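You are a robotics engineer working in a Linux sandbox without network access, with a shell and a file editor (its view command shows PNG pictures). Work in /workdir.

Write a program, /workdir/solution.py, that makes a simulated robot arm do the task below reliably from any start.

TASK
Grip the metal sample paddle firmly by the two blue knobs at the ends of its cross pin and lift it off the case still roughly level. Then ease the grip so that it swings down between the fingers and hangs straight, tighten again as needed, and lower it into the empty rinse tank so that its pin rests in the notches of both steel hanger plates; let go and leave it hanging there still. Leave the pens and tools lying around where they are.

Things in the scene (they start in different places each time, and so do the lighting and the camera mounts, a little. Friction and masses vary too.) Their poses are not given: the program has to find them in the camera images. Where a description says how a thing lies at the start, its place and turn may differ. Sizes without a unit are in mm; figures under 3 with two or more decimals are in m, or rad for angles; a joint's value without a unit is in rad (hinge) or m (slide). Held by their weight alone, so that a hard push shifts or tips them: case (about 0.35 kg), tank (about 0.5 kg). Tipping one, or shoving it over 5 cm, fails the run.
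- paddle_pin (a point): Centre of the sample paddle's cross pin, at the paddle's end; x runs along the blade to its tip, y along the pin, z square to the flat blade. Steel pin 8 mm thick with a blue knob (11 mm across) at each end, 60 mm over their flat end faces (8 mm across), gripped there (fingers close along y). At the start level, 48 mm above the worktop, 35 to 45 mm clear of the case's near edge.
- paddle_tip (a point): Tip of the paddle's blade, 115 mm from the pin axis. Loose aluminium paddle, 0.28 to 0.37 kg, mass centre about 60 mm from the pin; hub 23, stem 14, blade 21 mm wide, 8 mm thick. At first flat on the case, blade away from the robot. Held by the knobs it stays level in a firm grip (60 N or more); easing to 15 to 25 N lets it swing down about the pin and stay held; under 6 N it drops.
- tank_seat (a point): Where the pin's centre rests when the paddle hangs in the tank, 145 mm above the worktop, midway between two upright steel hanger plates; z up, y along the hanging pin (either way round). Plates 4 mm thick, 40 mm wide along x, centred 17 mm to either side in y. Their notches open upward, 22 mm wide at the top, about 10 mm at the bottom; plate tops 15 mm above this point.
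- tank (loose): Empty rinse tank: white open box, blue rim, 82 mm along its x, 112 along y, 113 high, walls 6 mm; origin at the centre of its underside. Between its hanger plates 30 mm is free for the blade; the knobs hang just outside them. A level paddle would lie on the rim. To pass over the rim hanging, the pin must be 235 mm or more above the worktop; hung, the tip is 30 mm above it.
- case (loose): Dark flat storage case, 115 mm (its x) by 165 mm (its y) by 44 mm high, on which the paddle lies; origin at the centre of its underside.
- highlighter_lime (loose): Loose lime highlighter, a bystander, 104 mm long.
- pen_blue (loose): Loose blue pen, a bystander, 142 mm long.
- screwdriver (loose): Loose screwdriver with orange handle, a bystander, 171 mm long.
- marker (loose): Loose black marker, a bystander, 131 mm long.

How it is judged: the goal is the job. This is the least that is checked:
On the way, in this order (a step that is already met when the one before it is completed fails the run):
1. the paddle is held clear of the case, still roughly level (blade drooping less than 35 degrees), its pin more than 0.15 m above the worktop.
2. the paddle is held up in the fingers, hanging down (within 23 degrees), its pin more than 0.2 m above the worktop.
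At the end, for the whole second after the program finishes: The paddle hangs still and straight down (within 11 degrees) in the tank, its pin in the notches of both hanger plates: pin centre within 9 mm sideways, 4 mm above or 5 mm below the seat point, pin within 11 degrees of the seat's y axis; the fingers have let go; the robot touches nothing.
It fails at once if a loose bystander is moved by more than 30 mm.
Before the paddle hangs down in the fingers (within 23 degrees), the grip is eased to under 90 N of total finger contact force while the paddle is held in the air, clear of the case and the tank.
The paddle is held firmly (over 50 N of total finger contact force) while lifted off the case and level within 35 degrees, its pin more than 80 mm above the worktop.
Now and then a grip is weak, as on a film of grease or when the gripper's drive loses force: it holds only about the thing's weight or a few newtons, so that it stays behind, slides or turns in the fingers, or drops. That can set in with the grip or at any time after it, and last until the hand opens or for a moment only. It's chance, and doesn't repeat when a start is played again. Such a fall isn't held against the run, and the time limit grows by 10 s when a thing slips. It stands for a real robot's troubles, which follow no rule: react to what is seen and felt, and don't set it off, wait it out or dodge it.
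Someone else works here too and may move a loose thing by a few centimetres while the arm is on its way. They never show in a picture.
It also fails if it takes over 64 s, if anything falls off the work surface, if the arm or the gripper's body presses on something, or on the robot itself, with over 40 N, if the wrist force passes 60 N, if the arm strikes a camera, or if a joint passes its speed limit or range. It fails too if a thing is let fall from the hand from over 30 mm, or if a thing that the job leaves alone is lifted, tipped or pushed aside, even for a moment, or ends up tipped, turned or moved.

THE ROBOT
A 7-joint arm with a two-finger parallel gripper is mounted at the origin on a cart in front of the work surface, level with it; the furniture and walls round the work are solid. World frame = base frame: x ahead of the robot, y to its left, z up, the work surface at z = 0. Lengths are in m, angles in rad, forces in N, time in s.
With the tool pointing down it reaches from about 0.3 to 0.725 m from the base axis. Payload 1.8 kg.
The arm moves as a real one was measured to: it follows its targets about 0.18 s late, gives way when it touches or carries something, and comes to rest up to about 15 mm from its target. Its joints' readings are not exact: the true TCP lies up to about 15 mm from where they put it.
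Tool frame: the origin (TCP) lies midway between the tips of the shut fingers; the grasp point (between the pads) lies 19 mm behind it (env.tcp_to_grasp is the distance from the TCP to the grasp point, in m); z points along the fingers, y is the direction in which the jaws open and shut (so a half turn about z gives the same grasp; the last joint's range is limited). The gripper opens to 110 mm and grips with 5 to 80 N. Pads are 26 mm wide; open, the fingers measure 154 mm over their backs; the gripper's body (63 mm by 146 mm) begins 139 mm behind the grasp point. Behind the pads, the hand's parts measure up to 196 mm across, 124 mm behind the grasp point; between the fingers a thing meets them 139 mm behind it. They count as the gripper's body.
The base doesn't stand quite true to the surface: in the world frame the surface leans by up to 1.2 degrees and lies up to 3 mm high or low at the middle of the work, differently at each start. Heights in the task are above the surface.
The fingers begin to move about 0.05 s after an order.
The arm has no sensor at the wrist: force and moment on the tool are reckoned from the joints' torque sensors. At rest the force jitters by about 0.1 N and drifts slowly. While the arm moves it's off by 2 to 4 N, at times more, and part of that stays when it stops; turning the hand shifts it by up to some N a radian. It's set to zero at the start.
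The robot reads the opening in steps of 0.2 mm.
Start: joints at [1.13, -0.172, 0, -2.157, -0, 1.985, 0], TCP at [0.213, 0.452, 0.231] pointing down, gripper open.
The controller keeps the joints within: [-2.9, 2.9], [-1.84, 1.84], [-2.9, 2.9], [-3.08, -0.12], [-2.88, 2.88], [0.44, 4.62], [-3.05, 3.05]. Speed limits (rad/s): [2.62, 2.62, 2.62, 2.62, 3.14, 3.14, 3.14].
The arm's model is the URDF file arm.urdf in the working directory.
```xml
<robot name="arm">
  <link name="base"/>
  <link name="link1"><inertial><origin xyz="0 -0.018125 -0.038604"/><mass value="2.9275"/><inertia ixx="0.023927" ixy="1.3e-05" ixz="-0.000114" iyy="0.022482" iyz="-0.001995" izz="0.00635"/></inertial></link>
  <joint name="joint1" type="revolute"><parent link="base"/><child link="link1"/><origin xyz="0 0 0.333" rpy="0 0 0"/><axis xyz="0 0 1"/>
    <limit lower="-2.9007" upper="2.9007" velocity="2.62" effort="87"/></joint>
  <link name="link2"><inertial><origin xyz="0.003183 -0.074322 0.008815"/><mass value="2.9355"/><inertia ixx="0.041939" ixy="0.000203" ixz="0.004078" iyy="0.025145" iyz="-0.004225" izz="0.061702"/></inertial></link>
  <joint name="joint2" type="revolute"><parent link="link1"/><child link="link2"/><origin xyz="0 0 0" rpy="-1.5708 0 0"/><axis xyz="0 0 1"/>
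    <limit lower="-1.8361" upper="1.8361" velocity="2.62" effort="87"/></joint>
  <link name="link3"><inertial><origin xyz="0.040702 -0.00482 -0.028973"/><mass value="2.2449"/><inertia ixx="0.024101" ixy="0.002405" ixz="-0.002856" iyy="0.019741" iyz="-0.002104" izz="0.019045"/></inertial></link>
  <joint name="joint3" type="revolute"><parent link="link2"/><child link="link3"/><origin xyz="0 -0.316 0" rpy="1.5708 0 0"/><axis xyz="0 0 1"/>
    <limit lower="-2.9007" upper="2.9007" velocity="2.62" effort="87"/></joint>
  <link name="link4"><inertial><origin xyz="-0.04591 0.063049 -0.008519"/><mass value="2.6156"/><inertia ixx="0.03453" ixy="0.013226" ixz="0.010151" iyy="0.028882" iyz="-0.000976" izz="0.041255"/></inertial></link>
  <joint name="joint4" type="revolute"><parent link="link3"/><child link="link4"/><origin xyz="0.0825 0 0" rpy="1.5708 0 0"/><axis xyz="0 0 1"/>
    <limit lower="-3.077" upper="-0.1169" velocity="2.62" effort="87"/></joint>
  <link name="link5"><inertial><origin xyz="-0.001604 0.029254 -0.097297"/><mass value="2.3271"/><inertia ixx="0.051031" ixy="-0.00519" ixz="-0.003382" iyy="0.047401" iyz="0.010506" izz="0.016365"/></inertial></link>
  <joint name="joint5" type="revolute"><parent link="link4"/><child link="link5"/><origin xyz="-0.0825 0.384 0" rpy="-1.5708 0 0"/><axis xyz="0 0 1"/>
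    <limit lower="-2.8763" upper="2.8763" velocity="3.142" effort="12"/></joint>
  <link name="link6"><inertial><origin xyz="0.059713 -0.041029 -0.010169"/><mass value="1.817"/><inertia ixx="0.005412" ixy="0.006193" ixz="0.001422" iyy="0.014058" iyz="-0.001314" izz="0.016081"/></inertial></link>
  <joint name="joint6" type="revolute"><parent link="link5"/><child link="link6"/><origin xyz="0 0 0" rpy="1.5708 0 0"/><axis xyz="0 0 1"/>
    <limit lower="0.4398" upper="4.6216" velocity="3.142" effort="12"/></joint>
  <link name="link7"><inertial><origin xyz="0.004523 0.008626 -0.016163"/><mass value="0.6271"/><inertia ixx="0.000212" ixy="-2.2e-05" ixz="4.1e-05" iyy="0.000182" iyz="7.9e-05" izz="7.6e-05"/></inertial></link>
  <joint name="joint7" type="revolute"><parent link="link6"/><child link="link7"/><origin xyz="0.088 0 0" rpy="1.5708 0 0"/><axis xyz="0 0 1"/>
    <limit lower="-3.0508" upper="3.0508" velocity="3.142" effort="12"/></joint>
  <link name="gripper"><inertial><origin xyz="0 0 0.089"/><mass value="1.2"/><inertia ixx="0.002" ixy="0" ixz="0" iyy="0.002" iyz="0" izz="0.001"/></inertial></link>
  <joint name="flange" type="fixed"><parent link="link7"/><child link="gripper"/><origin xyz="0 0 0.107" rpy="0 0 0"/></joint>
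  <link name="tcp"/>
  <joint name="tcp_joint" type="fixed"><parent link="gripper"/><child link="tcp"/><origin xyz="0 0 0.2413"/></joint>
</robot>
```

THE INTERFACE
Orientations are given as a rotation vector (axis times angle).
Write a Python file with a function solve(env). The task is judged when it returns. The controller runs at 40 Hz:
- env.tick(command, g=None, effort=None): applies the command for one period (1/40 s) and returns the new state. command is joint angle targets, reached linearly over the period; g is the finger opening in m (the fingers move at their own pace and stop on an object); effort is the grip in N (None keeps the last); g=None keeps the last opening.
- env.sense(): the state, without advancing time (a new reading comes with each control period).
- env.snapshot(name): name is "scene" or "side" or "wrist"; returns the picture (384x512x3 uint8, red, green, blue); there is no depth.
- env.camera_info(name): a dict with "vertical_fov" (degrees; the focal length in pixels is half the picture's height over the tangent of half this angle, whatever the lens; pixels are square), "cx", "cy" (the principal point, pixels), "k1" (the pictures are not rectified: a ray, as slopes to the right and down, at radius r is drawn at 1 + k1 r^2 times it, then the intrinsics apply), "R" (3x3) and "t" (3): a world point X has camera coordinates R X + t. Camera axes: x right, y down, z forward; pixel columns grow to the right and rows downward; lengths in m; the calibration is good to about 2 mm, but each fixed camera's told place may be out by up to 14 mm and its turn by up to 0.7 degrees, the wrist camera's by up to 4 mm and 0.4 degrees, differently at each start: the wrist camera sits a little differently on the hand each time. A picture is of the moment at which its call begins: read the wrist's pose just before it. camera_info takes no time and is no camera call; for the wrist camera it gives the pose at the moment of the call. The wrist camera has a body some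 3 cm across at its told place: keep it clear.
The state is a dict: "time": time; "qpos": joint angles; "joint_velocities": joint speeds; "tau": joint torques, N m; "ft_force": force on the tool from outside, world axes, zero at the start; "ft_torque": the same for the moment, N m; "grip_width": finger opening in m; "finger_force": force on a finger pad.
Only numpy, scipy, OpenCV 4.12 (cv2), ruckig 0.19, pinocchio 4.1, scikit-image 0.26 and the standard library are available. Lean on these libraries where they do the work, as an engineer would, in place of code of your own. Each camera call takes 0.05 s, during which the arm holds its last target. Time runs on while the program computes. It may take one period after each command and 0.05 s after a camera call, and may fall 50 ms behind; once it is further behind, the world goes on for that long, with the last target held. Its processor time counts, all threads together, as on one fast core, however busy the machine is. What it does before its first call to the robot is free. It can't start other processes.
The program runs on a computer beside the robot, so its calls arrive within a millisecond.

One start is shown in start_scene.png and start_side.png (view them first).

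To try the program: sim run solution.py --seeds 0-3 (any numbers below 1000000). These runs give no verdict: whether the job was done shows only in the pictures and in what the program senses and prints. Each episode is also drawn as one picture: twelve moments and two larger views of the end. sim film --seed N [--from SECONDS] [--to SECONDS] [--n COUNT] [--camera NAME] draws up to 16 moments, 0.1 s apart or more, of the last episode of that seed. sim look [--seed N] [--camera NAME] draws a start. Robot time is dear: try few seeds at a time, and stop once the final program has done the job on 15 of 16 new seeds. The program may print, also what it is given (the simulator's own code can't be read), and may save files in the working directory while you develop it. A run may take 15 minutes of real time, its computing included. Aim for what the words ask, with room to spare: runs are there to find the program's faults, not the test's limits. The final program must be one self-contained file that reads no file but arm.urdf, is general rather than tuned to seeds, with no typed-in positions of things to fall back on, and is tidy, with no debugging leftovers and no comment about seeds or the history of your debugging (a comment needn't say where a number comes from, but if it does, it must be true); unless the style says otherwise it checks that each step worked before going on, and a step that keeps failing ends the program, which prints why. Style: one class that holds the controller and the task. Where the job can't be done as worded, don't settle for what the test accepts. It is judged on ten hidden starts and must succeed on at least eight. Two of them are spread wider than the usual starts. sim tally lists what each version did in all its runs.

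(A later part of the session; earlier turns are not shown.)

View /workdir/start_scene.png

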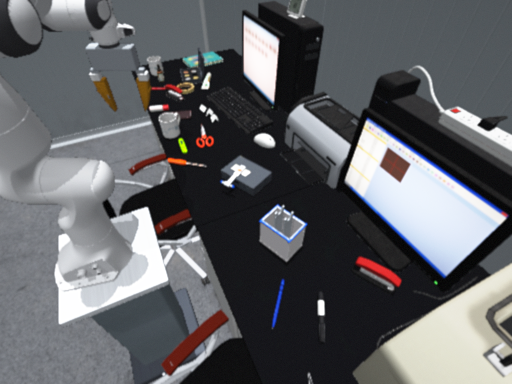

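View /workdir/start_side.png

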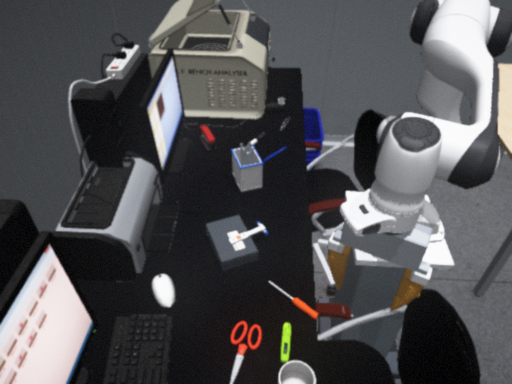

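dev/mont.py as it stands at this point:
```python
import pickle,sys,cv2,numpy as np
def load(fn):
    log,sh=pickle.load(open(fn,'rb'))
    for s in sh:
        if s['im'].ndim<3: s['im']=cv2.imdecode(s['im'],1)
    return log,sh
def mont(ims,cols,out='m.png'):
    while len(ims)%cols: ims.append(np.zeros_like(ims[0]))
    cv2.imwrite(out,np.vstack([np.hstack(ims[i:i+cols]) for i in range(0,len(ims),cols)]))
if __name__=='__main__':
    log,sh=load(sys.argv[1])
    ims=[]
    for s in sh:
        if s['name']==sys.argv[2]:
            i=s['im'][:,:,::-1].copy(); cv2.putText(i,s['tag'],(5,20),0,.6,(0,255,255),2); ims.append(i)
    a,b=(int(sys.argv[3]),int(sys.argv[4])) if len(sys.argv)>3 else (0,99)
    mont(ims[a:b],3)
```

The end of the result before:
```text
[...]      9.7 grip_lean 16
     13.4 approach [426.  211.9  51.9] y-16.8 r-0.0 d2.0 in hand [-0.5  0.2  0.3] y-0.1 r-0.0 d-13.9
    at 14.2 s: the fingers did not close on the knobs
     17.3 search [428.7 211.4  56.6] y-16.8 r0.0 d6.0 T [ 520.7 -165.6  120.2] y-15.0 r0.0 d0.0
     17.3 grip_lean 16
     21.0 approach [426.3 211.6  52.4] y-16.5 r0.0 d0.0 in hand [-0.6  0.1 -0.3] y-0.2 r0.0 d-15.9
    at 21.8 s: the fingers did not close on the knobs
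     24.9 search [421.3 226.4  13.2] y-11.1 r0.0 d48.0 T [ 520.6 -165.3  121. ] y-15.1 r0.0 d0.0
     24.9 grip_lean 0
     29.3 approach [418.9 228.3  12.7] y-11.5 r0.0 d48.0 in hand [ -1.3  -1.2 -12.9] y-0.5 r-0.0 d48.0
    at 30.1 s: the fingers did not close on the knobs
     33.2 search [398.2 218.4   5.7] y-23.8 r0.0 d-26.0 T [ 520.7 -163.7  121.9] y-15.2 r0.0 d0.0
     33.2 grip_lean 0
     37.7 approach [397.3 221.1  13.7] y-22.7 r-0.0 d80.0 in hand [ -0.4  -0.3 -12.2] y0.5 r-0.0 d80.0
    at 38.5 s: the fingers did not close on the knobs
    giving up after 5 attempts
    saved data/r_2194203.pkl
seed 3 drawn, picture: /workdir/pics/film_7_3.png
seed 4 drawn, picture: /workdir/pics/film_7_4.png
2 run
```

```bash
cd /workdir; python3 - <<'E'
import sys;sys.path.insert(0,'dev')
import numpy as np
from mont import *
np.set_printoptions(precision=1,suppress=True,linewidth=200)
log,sh=load('data/r_2194203.pkl')
for l in log:
    if 5.7<l['time']<7 or 13.5<l['time']<14.4 or 21.2<l['time']<21.9: print('%.2f g %.4f e %.0f w %.4f ff %.1f'%(l['time'],l['g'],l['eff'],l['grip_width'],l['finger_force']),l['ft_force'],l['ft_torque'])
E
python3 dev/mont.py data/r_2194203.pkl wrist 2 20; sim film --seed 4 --from 13.4 --to 14.9 --n 12 --camera wrist
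```

View /workdir/m.png

```text
5.72 g 0.0820 e 18 w 0.0820 ff 0.0 [2.7 5.7 1.1] [ 0.6 -0.9 -0.5]
5.75 g 0.0820 e 18 w 0.0820 ff 0.0 [2.3 5.6 0.6] [ 0.6 -0.9 -0.5]
5.78 g 0.0820 e 18 w 0.0820 ff 0.0 [2.3 5.7 0.7] [ 0.6 -0.9 -0.5]
5.85 g 0.0798 e 18 w 0.0820 ff 0.0 [2.5 5.6 0.8] [ 0.6 -0.9 -0.5]
5.88 g 0.0776 e 18 w 0.0820 ff 0.0 [2.6 5.7 0.9] [ 0.6 -0.9 -0.5]
5.90 g 0.0755 e 18 w 0.0811 ff 0.0 [2.5 5.5 1. ] [ 0.6 -0.9 -0.5]
5.92 g 0.0733 e 18 w 0.0798 ff 0.0 [2.4 5.5 0.7] [ 0.6 -0.9 -0.5]
5.95 g 0.0711 e 18 w 0.0780 ff 0.0 [2.2 5.6 0.9] [ 0.6 -0.9 -0.5]
5.97 g 0.0690 e 18 w 0.0761 ff 0.0 [2.5 5.5 0.9] [ 0.6 -0.9 -0.5]
6.00 g 0.0668 e 18 w 0.0741 ff 0.0 [2.5 5.6 0.7] [ 0.6 -0.9 -0.5]
6.03 g 0.0647 e 18 w 0.0719 ff 0.0 [2.4 5.8 0.8] [ 0.6 -1.  -0.5]
6.05 g 0.0625 e 18 w 0.0698 ff 0.0 [2.6 5.8 0.7] [ 0.6 -1.  -0.5]
6.08 g 0.0603 e 18 w 0.0678 ff 0.0 [2.6 5.4 0.5] [ 0.6 -1.  -0.5]
6.10 g 0.0582 e 18 w 0.0656 ff 0.0 [2.6 5.7 0.6] [ 0.6 -1.  -0.5]
6.12 g 0.0560 e 18 w 0.0634 ff 0.0 [2.5 5.5 0.5] [ 0.6 -1.  -0.5]
6.15 g 0.0400 e 24 w 0.0613 ff 0.0 [2.6 5.4 0.3] [ 0.5 -1.  -0.5]
6.17 g 0.0400 e 30 w 0.0591 ff 0.9 [2.6 5.3 0.5] [ 0.5 -1.  -0.5]
6.20 g 0.0400 e 37 w 0.0552 ff 38.0 [2.9 5.  0.5] [ 0.4 -1.1 -0.5]
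6.22 g 0.0400 e 43 w 0.0541 ff 43.0 [2.8 5.  0.8] [ 0.4 -1.  -0.4]
6.25 g 0.0400 e 49 w 0.0534 ff 49.1 [2.9 5.  0.8] [ 0.4 -1.  -0.4]
6.28 g 0.0400 e 56 w 0.0528 ff 55.5 [2.9 5.  0.8] [ 0.5 -1.  -0.5]
6.30 g 0.0400 e 62 w 0.0523 ff 61.8 [2.8 4.9 0.8] [ 0.4 -1.  -0.4]
6.33 g 0.0400 e 68 w 0.0517 ff 68.0 [2.8 4.9 0.8] [ 0.4 -1.  -0.4]
6.35 g 0.0400 e 74 w 0.0506 ff 86.4 [ 1.8  5.  -0.3] [ 0.6 -0.8 -0.4]
6.38 g 0.0400 e 80 w 0.0467 ff 42.2 [ 2.2  5.1 -0.5] [ 0.5 -1.  -0.4]
6.40 g 0.0400 e 80 w 0.0447 ff 43.0 [ 2.   4.9 -0.3] [ 0.5 -0.9 -0.4]
6.42 g 0.0400 e 80 w 0.0453 ff 32.2 [ 1.9  5.  -0.3] [ 0.5 -0.9 -0.4]
6.45 g 0.0400 e 80 w 0.0464 ff 29.0 [ 2.1  5.2 -0.5] [ 0.6 -0.9 -0.4]
6.47 g 0.0400 e 80 w 0.0471 ff 27.9 [ 1.8  5.1 -0.5] [ 0.6 -0.9 -0.4]
6.50 g 0.0400 e 80 w 0.0473 ff 27.6 [ 1.9  5.1 -0.4] [ 0.5 -0.9 -0.4]
6.53 g 0.0400 e 80 w 0.0475 ff 27.4 [ 2.   5.1 -0.5] [ 0.6 -0.9 -0.4]
6.55 g 0.0400 e 80 w 0.0475 ff 27.4 [ 1.9  5.  -0.4] [ 0.6 -0.9 -0.4]
6.58 g 0.0400 e 80 w 0.0475 ff 27.4 [ 2.   5.2 -0.4] [ 0.6 -0.9 -0.4]
6.60 g 0.0484 e 80 w 0.0475 ff 27.4 [ 2.   5.2 -0.2] [ 0.6 -0.9 -0.4]
6.62 g 0.0493 e 80 w 0.0475 ff 27.4 [ 1.9  5.1 -0.2] [ 0.6 -0.9 -0.4]
6.65 g 0.0502 e 80 w 0.0482 ff 23.7 [ 1.9  4.9 -0.2] [ 0.5 -0.9 -0.4]
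6.67 g 0.0511 e 80 w 0.0488 ff 21.4 [ 1.9  4.9 -0.4] [ 0.5 -0.9 -0.4]
6.70 g 0.0520 e 80 w 0.0495 ff 19.1 [ 2.   4.8 -0.4] [ 0.5 -0.9 -0.4]
6.72 g 0.0530 e 80 w 0.0504 ff 17.1 [ 2.1  4.8 -0.3] [ 0.5 -0.9 -0.4]
6.75 g 0.0539 e 80 w 0.0512 ff 15.4 [ 2.1  4.8 -0.4] [ 0.5 -0.9 -0.4]
6.78 g 0.0548 e 80 w 0.0521 ff 13.7 [ 2.   4.9 -0.3] [ 0.5 -0.9 -0.4]
6.80 g 0.0557 e 80 w 0.0530 ff 12.0 [ 2.1  4.8 -0.2] [ 0.5 -0.9 -0.4]
6.83 g 0.0566 e 80 w 0.0536 ff 10.3 [ 2.2  4.8 -0.3] [ 0.5 -0.9 -0.4]
6.85 g 0.0575 e 80 w 0.0545 ff 8.2 [ 2.4  4.6 -0.4] [ 0.4 -1.  -0.4]
6.88 g 0.0584 e 80 w 0.0554 ff 6.6 [ 2.5  4.4 -0.5] [ 0.4 -1.  -0.4]
6.90 g 0.0593 e 80 w 0.0562 ff 5.0 [ 2.6  4.5 -0.5] [ 0.4 -1.  -0.4]
6.92 g 0.0602 e 80 w 0.0571 ff 3.4 [ 2.5  4.4 -0.4] [ 0.4 -1.  -0.4]
6.95 g 0.0611 e 80 w 0.0580 ff 1.8 [ 2.5  4.4 -0.3] [ 0.4 -1.  -0.4]
6.97 g 0.0620 e 80 w 0.0589 ff 1.0 [ 2.6  4.2 -0.5] [ 0.4 -1.  -0.4]
13.53 g 0.0755 e 18 w 0.0811 ff 0.0 [2.2 4.8 1.8] [ 0.5 -0.8 -0.4]
13.55 g 0.0733 e 18 w 0.0798 ff 0.0 [2.5 4.8 1.8] [ 0.5 -0.8 -0.4]
13.57 g 0.0711 e 18 w 0.0780 ff 0.0 [2.5 4.9 1.7] [ 0.5 -0.8 -0.5]
13.60 g 0.0690 e 18 w 0.0761 ff 0.0 [2.4 5.  1.8] [ 0.5 -0.8 -0.4]
13.62 g 0.0668 e 18 w 0.0741 ff 0.0 [2.6 5.1 2. ] [ 0.5 -0.8 -0.5]
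13.65 g 0.0647 e 18 w 0.0719 ff 0.0 [2.6 5.1 1.9] [ 0.5 -0.8 -0.5]
13.68 g 0.0625 e 18 w 0.0698 ff 0.0 [2.5 5.2 1.8] [ 0.5 -0.8 -0.5]
13.70 g 0.0603 e 18 w 0.0678 ff 0.0 [2.4 5.2 1.8] [ 0.5 -0.8 -0.5]
13.72 g 0.0582 e 18 w 0.0656 ff 0.0 [2.6 5.2 1.9] [ 0.5 -0.9 -0.5]
13.75 g 0.0560 e 18 w 0.0634 ff 0.0 [2.7 5.  1.7] [ 0.5 -0.9 -0.5]
13.78 g 0.0400 e 24 w 0.0613 ff 0.0 [2.5 5.2 1.8] [ 0.5 -0.8 -0.5]
13.80 g 0.0400 e 30 w 0.0591 ff 0.9 [2.9 5.7 1.6] [ 0.7 -0.9 -0.5]
13.82 g 0.0400 e 37 w 0.0549 ff 12.7 [2.9 5.5 1.7] [ 0.6 -0.9 -0.5]
13.85 g 0.0400 e 43 w 0.0493 ff 32.0 [2.7 5.4 0.5] [ 0.6 -1.  -0.5]
13.88 g 0.0400 e 49 w 0.0458 ff 45.2 [ 2.6  5.3 -0.2] [ 0.6 -1.  -0.5]
13.90 g 0.0400 e 56 w 0.0440 ff 50.8 [2.6 5.4 0.1] [ 0.5 -1.  -0.5]
13.93 g 0.0400 e 62 w 0.0427 ff 53.1 [2.9 5.4 0.2] [ 0.6 -1.  -0.5]
13.95 g 0.0400 e 68 w 0.0421 ff 54.3 [ 2.6  5.4 -0. ] [ 0.5 -1.  -0.5]
13.97 g 0.0400 e 74 w 0.0419 ff 54.7 [2.7 5.4 0. ] [ 0.5 -1.  -0.5]
14.00 g 0.0400 e 80 w 0.0416 ff 54.9 [2.8 5.4 0.2] [ 0.6 -1.  -0.5]
14.03 g 0.0400 e 80 w 0.0414 ff 55.0 [2.7 5.3 0.1] [ 0.5 -1.  -0.5]
14.05 g 0.0400 e 80 w 0.0414 ff 55.1 [2.7 5.2 0.2] [ 0.5 -1.  -0.5]
14.07 g 0.0400 e 80 w 0.0414 ff 55.1 [2.8 5.2 0.2] [ 0.5 -1.  -0.5]
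14.10 g 0.0400 e 80 w 0.0412 ff 55.1 [2.6 5.2 0.2] [ 0.5 -1.  -0.5]
14.12 g 0.0400 e 80 w 0.0412 ff 55.1 [2.6 5.2 0.2] [ 0.5 -1.  -0.5]
14.15 g 0.0400 e 80 w 0.0412 ff 55.1 [2.7 5.2 0.3] [ 0.5 -1.  -0.4]
14.18 g 0.0400 e 80 w 0.0412 ff 55.1 [2.9 5.3 0.2] [ 0.5 -1.  -0.5]
14.20 g 0.0400 e 80 w 0.0412 ff 55.1 [2.6 5.1 0.3] [ 0.5 -1.  -0.4]
14.22 g 0.0425 e 80 w 0.0412 ff 55.1 [2.8 5.3 0.1] [ 0.5 -1.  -0.4]
14.25 g 0.0438 e 80 w 0.0412 ff 55.1 [2.8 5.3 0.1] [ 0.5 -1.  -0.5]
14.28 g 0.0451 e 80 w 0.0423 ff 46.5 [2.8 5.4 0.3] [ 0.5 -1.  -0.5]
14.30 g 0.0464 e 80 w 0.0432 ff 42.0 [2.8 5.3 0.1] [ 0.5 -1.  -0.5]
14.32 g 0.0477 e 80 w 0.0443 ff 37.0 [2.9 5.2 0.1] [ 0.5 -1.1 -0.5]
14.35 g 0.0490 e 80 w 0.0453 ff 32.7 [3.  5.2 0.3] [ 0.5 -1.1 -0.5]
14.38 g 0.0503 e 80 w 0.0467 ff 28.3 [3.1 5.3 0.2] [ 0.5 -1.1 -0.5]
21.23 g 0.0690 e 18 w 0.0761 ff 0.0 [0.8 4.3 1.7] [ 0.4 -0.6 -0.4]
21.25 g 0.0668 e 18 w 0.0741 ff 0.0 [0.8 4.3 1.7] [ 0.4 -0.6 -0.4]
21.27 g 0.0647 e 18 w 0.0719 ff 0.0 [0.6 4.4 1.8] [ 0.4 -0.6 -0.4]
21.30 g 0.0625 e 18 w 0.0698 ff 0.0 [0.6 4.3 1.6] [ 0.4 -0.6 -0.4]
21.32 g 0.0603 e 18 w 0.0678 ff 0.0 [0.7 4.2 1.6] [ 0.4 -0.6 -0.4]
21.35 g 0.0582 e 18 w 0.0656 ff 0.0 [0.7 4.3 1.7] [ 0.4 -0.6 -0.4]
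21.38 g 0.0560 e 18 w 0.0634 ff 0.0 [0.5 4.4 1.5] [ 0.4 -0.6 -0.4]
21.40 g 0.0400 e 24 w 0.0613 ff 0.0 [0.6 4.4 1.5] [ 0.4 -0.6 -0.4]
21.43 g 0.0400 e 30 w 0.0591 ff 0.9 [0.8 4.9 1.4] [ 0.6 -0.7 -0.5]
21.45 g 0.0400 e 37 w 0.0549 ff 12.7 [0.7 4.8 1.7] [ 0.6 -0.7 -0.5]
21.48 g 0.0400 e 43 w 0.0493 ff 31.1 [1.2 4.9 0.6] [ 0.5 -0.7 -0.4]
21.50 g 0.0400 e 49 w 0.0458 ff 45.2 [ 0.6  4.9 -0.2] [ 0.5 -0.8 -0.4]
21.52 g 0.0400 e 56 w 0.0440 ff 51.2 [ 0.4  5.  -0. ] [ 0.5 -0.7 -0.4]
21.55 g 0.0400 e 62 w 0.0427 ff 50.6 [0.4 4.1 0.4] [ 0.2 -0.7 -0.4]
21.57 g 0.0400 e 68 w 0.0421 ff 47.7 [0.4 4.  0.4] [ 0.2 -0.7 -0.5]
21.60 g 0.0400 e 74 w 0.0416 ff 35.8 [0.2 3.7 0.3] [ 0.1 -0.6 -0.5]
21.62 g 0.0400 e 80 w 0.0412 ff 36.4 [0.8 4.4 0.3] [ 0.2 -0.8 -0.5]
21.65 g 0.0400 e 80 w 0.0410 ff 36.6 [0.4 4.5 0.7] [ 0.3 -0.7 -0.5]
21.68 g 0.0400 e 80 w 0.0410 ff 36.6 [0.5 4.3 0.6] [ 0.2 -0.7 -0.5]
21.70 g 0.0400 e 80 w 0.0408 ff 36.6 [0.5 4.4 0.7] [ 0.2 -0.7 -0.5]
21.73 g 0.0400 e 80 w 0.0408 ff 36.6 [0.6 4.3 0.9] [ 0.2 -0.6 -0.5]
21.75 g 0.0400 e 80 w 0.0408 ff 36.6 [0.5 4.3 0.8] [ 0.2 -0.6 -0.5]
21.77 g 0.0400 e 80 w 0.0408 ff 36.6 [0.5 4.4 0.8] [ 0.2 -0.6 -0.5]
21.80 g 0.0400 e 80 w 0.0408 ff 36.6 [0.6 4.4 1. ] [ 0.2 -0.6 -0.5]
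21.82 g 0.0400 e 80 w 0.0408 ff 36.6 [0.6 4.3 0.9] [ 0.2 -0.6 -0.5]
21.85 g 0.0421 e 80 w 0.0408 ff 36.6 [0.5 4.4 0.8] [ 0.2 -0.6 -0.5]
21.88 g 0.0434 e 80 w 0.0408 ff 36.6 [0.6 4.4 0.8] [ 0.2 -0.6 -0.5]
picture: /workdir/pics/part_4_4.png
```

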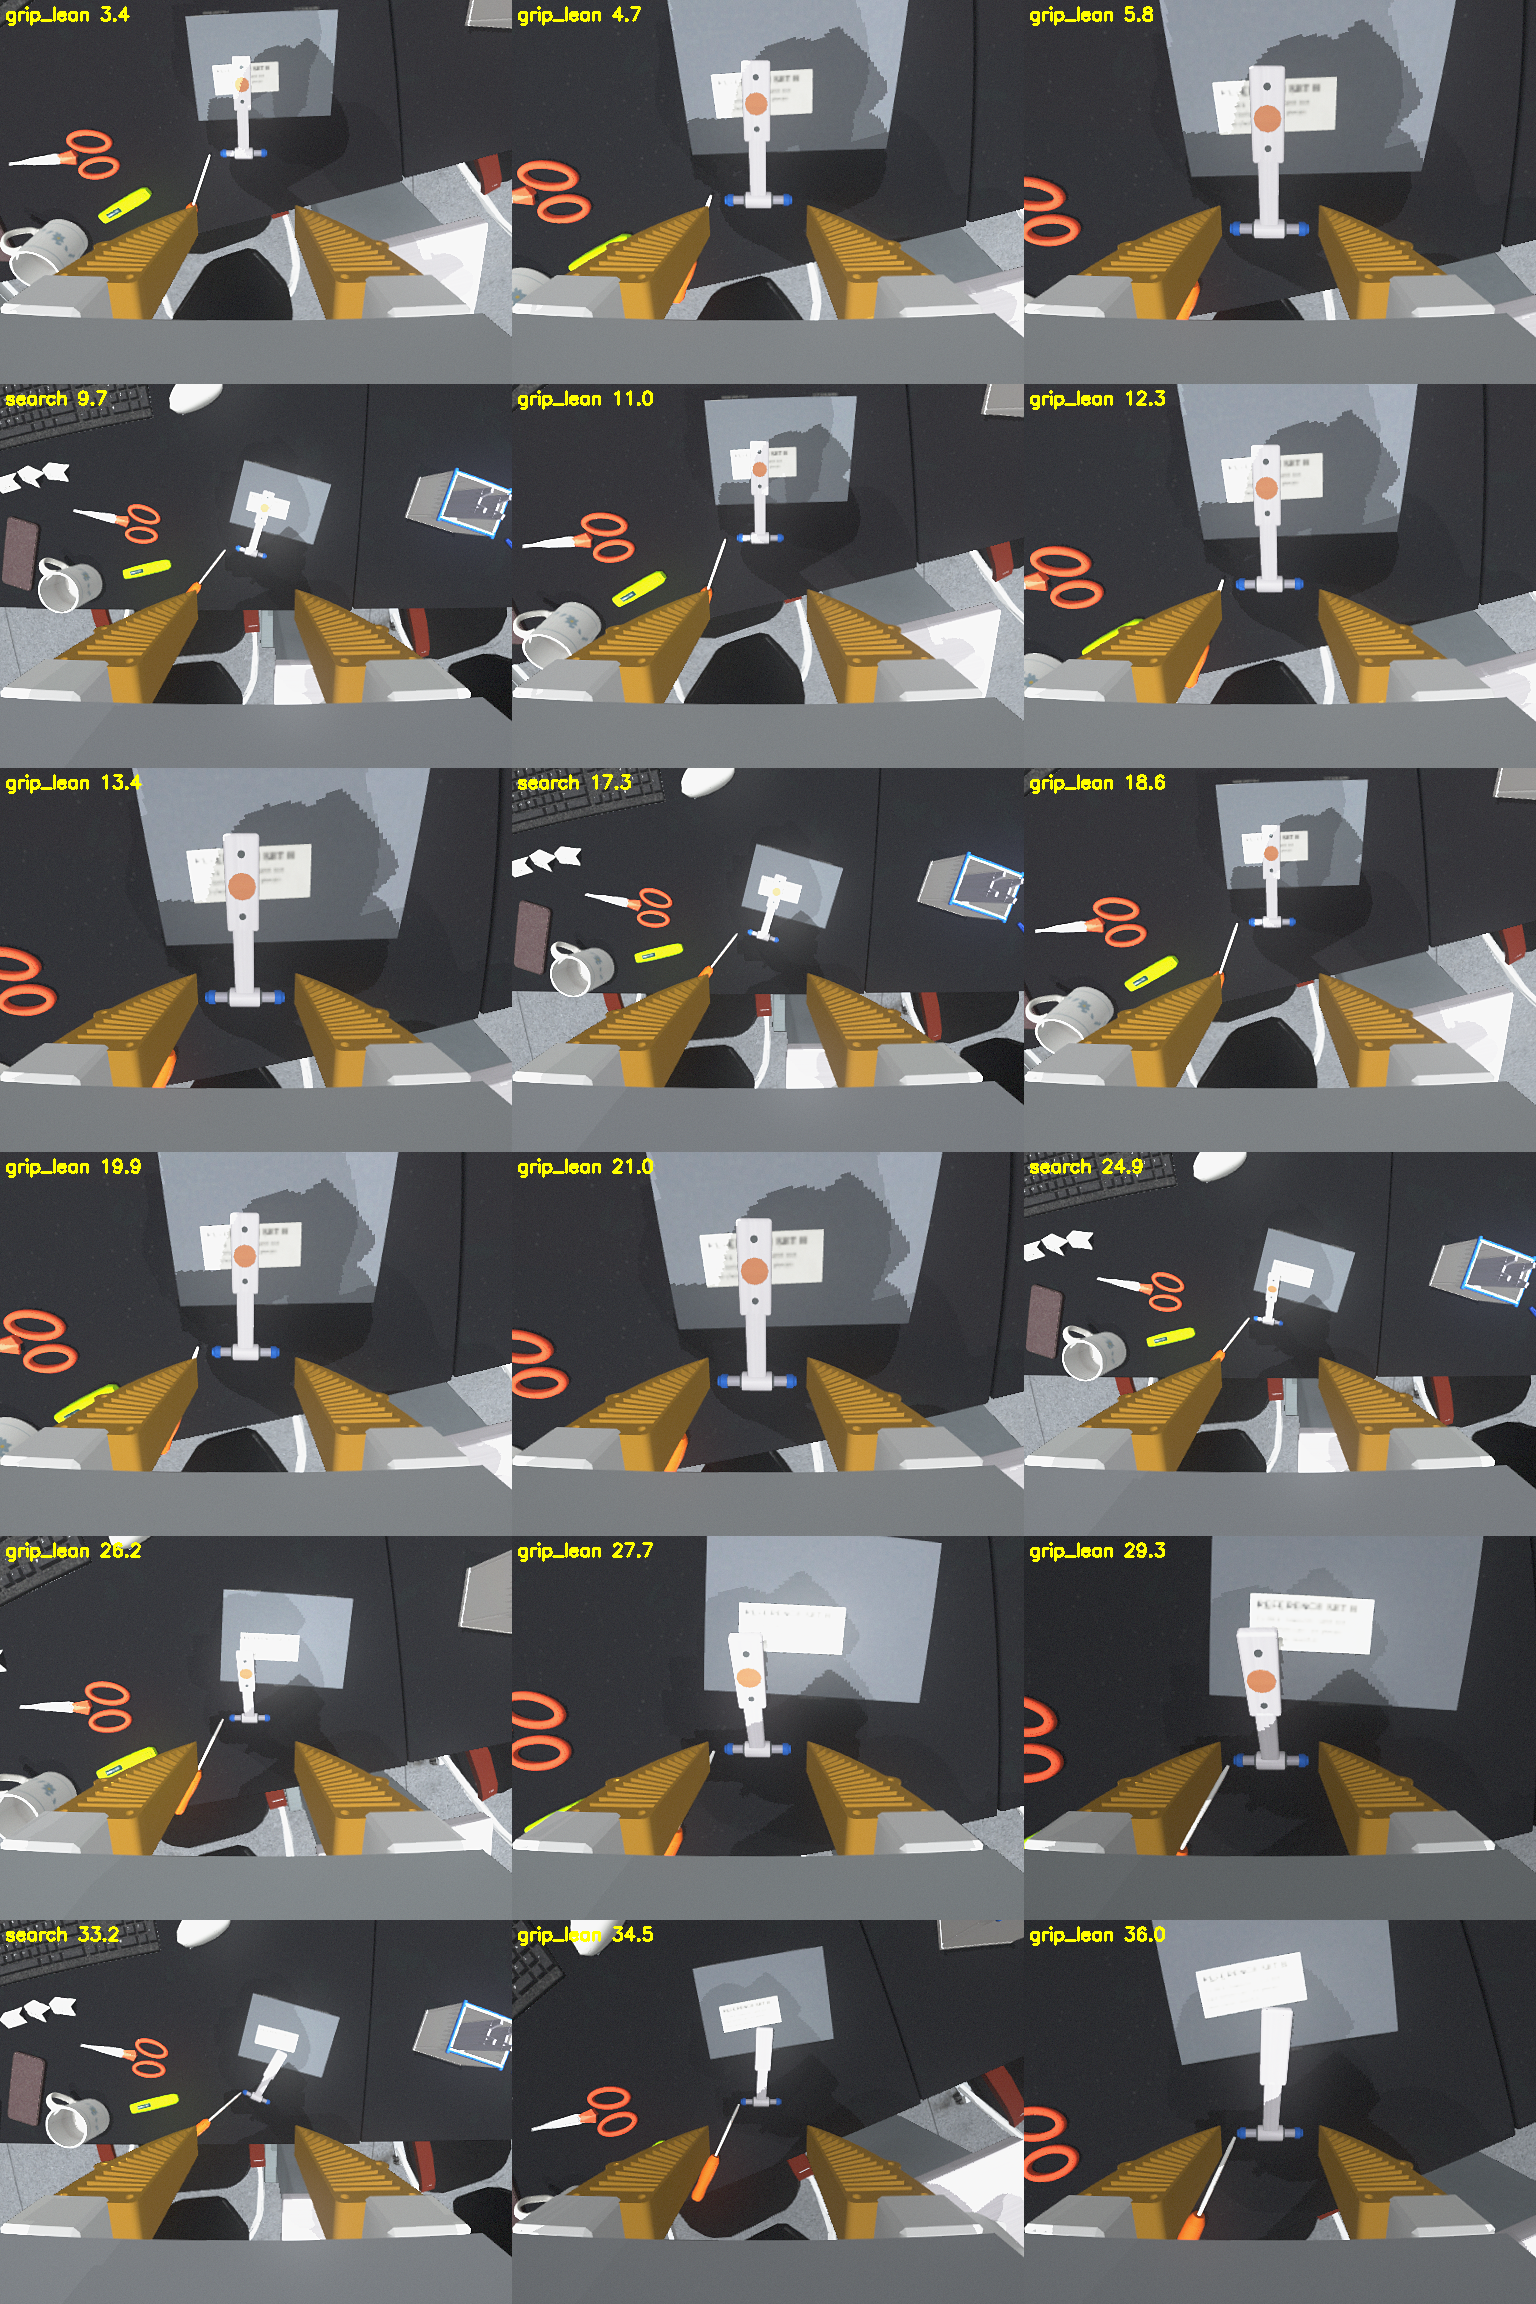

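```bash
cd /workdir; cat > dev/e3.py <<'E'
def solve(env):
    s=PaddleHanger(env); s.search(); s.approach()
    T=[(0,0,16,62),(0,0,16,62),(0,-2,16,62),(0,2,16,62),(0,-4,16,62),(0,4,16,62),(0,-7,16,62),(0,7,16,62),(0,11,16,62),(4,0,16,62),(-4,0,16,62),
       (0,7,16,80),(0,-7,16,80),(0,11,16,80),(0,5,16,80),(0,0,16,70),(0,-2,16,80),(0,0,16,80),(0,0,16,62),(0,7,16,62),(0,-7,16,62),(0,0,0,62)]
    for dx,dz,lean,eff in T:
        s.look(); p=s.find_paddle(s.paddle)
        if p is None or p.translation[2]<.035: print('lost');break
        s.move(s.pose(p.translation,s.heading(p),np.radians(lean))*s.pose([-dx*1e-3,0,-dz*1e-3]),.1,settle=.25)
        s.look(); p=s.find_paddle(s.paddle); g=s.hand.actInv(p)
        s.set_fingers(.058,.2); s.opening=.044; s.effort=s.wanted_effort=10; s.wait(.1); o=[]
        for e in np.linspace(10,eff,8): s.effort=s.wanted_effort=e; s.wait(.05); o.append('%.1f/%.0f'%(s.state['grip_width']*1e3,s.state['finger_force']))
        s.wait(.1); print((dx,dz,lean,eff),_show(g),'|',*o,'| %.1f/%.0f'%(s.state['grip_width']*1e3,s.state['finger_force']))
        s.let_go()
E
cat solution.py dev/trace.py dev/e3.py dev/rec.py > dev/run.py; sim run dev/run.py --seeds 4
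```

```text
seed 4: ran (56.94 s, 0.69 s of it while the program computed)
  peaks (forces smoothed over 0.04 s; joint_speed as a share of its limit): {'wrist_N': 2.52, 'joint_speed': 0.49}
  printed:
     1.9 calibrate_camera True [-2.  -0.6  0.3]
     2.0 search [427.2 205.5  58.4] y-17.0 r0.0 d0.0 T [ 518.4 -170.9  120.8] y-15.2 r0.0 d0.0
     2.0 grip_lean 16
     5.8 approach [425.1 212.   50.7] y-16.8 r0.0 d2.0 in hand [-1.  -0.2 -2. ] y-0.6 r0.1 d-13.9
    (0, 0, 16, 62) [0.6 0.4 1.7] y-0.0 r-0.0 d-14.0 | 57.1/10 56.5/18 55.6/25 54.9/32 54.3/40 53.4/47 52.8/55 51.9/62 | 51.9/62
    (0, 0, 16, 62) [-0.  -0.6  0.5] y0.5 r-0.2 d-12.0 | 57.1/10 56.5/17 55.8/25 54.9/33 54.3/42 53.6/48 53.0/55 52.1/63 | 52.1/63
    (0, -2, 16, 62) [ 0.5 -1.  -3.1] y-0.0 r-0.1 d-12.0 | 57.1/10 56.5/17 55.8/25 55.2/32 54.5/40 53.6/47 53.0/55 52.1/62 | 52.1/62
    (0, 2, 16, 62) [-0.8  0.8  0.9] y0.3 r0.1 d-10.0 | 57.1/10 56.5/18 55.6/25 54.9/32 54.3/40 53.4/47 52.8/55 51.9/62 | 51.9/62
    (0, -4, 16, 62) [ 0.2 -0.3 -4.1] y0.1 r-0.1 d-14.0 | 57.1/10 56.5/17 55.8/25 55.2/32 54.3/40 53.6/47 52.8/55 52.1/62 | 52.1/62
    (0, 4, 16, 62) [-0.7  0.4  4.1] y-0.0 r0.1 d-11.9 | 57.1/10 56.5/17 55.6/25 54.9/32 54.1/40 53.4/47 52.5/55 51.9/62 | 51.9/62
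    (0, -7, 16, 62) [ 1.1 -0.5 -7. ] y-0.1 r-0.1 d-14.2 | 57.1/10 56.5/17 55.6/25 54.9/32 54.1/40 53.4/47 52.5/55 51.9/62 | 51.9/62
    (0, 7, 16, 62) [-1.3  0.9  7.1] y-0.4 r0.3 d-11.8 | 57.1/10 56.5/17 55.6/25 54.9/32 54.1/40 53.4/47 52.5/55 51.9/62 | 51.9/62
    (0, 11, 16, 62) [-0.   0.6 10.7] y0.0 r0.1 d-14.0 | 57.1/10 56.5/17 55.6/25 54.9/32 54.1/40 53.4/47 52.8/55 51.9/62 | 51.9/62
    (4, 0, 16, 62) [ 4.4 -0.6 -0. ] y0.3 r-0.3 d-12.1 | 57.1/10 56.5/17 55.8/25 54.9/32 54.3/40 53.4/50 52.8/60 52.1/66 | 52.1/66
    (-4, 0, 16, 62) [-3.3 -1.4  1.2] y0.1 r-0.1 d-16.1 | 57.1/10 56.5/17 55.8/25 54.9/32 54.3/40 53.4/52 52.8/58 52.3/64 | 52.3/64
    (0, 7, 16, 80) [-0.5  1.2  7.4] y-0.2 r0.3 d-11.9 | 57.1/10 56.2/20 55.2/30 54.1/40 53.2/50 52.1/60 51.0/70 50.1/80 | 49.9/80
    (0, -7, 16, 80) [ 1.  -1.2 -7.1] y-0.2 r-0.1 d-14.2 | 57.1/10 56.2/20 55.2/30 54.1/40 53.0/50 52.1/60 51.0/70 50.1/80 | 49.9/80
    (0, 11, 16, 80) [-1.1  1.3 10.7] y-0.5 r0.4 d-11.7 | 57.1/10 56.2/20 55.2/30 54.3/40 53.2/50 52.3/60 51.2/70 50.1/80 | 50.1/80
    (0, 5, 16, 80) [ 0.2 -0.4  4.9] y0.1 r-0.1 d-12.1 | 57.1/10 56.2/20 55.2/30 54.1/40 53.2/50 52.1/60 51.0/70 50.1/80 | 49.9/80
    (0, 0, 16, 70) [ 0.4 -0.6  0.1] y0.2 r-0.2 d-16.0 | 57.1/10 56.5/19 55.6/27 54.7/36 53.8/44 53.0/53 52.1/66 51.2/79 | 51.2/79
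    (0, -2, 16, 80) [-0.4 -0.2 -3.2] y0.2 r-0.1 d-10.0 | 57.1/10 56.2/20 55.4/30 54.3/40 53.4/50 52.3/60 51.2/70 50.1/80 | 50.1/80
    (0, 0, 16, 80) [-0.1  0.5 -1.4] y-0.0 r0.1 d-14.0 | 57.1/10 56.2/20 55.4/30 54.3/40 53.2/50 52.1/64 51.2/77 50.6/84 | 50.6/84
    (0, 0, 16, 62) [-0.1  0.   0.2] y0.1 r-0.1 d-12.0 | 57.1/10 56.5/17 55.8/25 54.9/32 54.1/42 53.4/51 52.8/57 52.3/64 | 52.3/64
    (0, 7, 16, 62) [-0.5  0.2  7. ] y-0.0 r0.1 d-12.0 | 57.1/10 56.5/17 55.6/25 54.9/32 54.1/40 53.4/47 52.5/55 51.9/62 | 51.9/62
    (0, -7, 16, 62) [ 1.3 -0.4 -6.5] y0.2 r-0.2 d-14.1 | 57.1/10 56.5/17 55.6/25 54.9/32 54.1/40 53.4/47 52.8/55 51.9/62 | 51.9/62
    (0, 0, 0, 62) [-0.9  1.6  1.1] y0.1 r-0.0 d-1.9 | 57.1/10 56.5/17 55.6/26 54.9/33 54.3/40 53.6/47 52.8/55 52.1/62 | 52.1/62
    saved data/r_2195164.pkl
seed 4 drawn, picture: /workdir/pics/film_8_4.png
1 run
```

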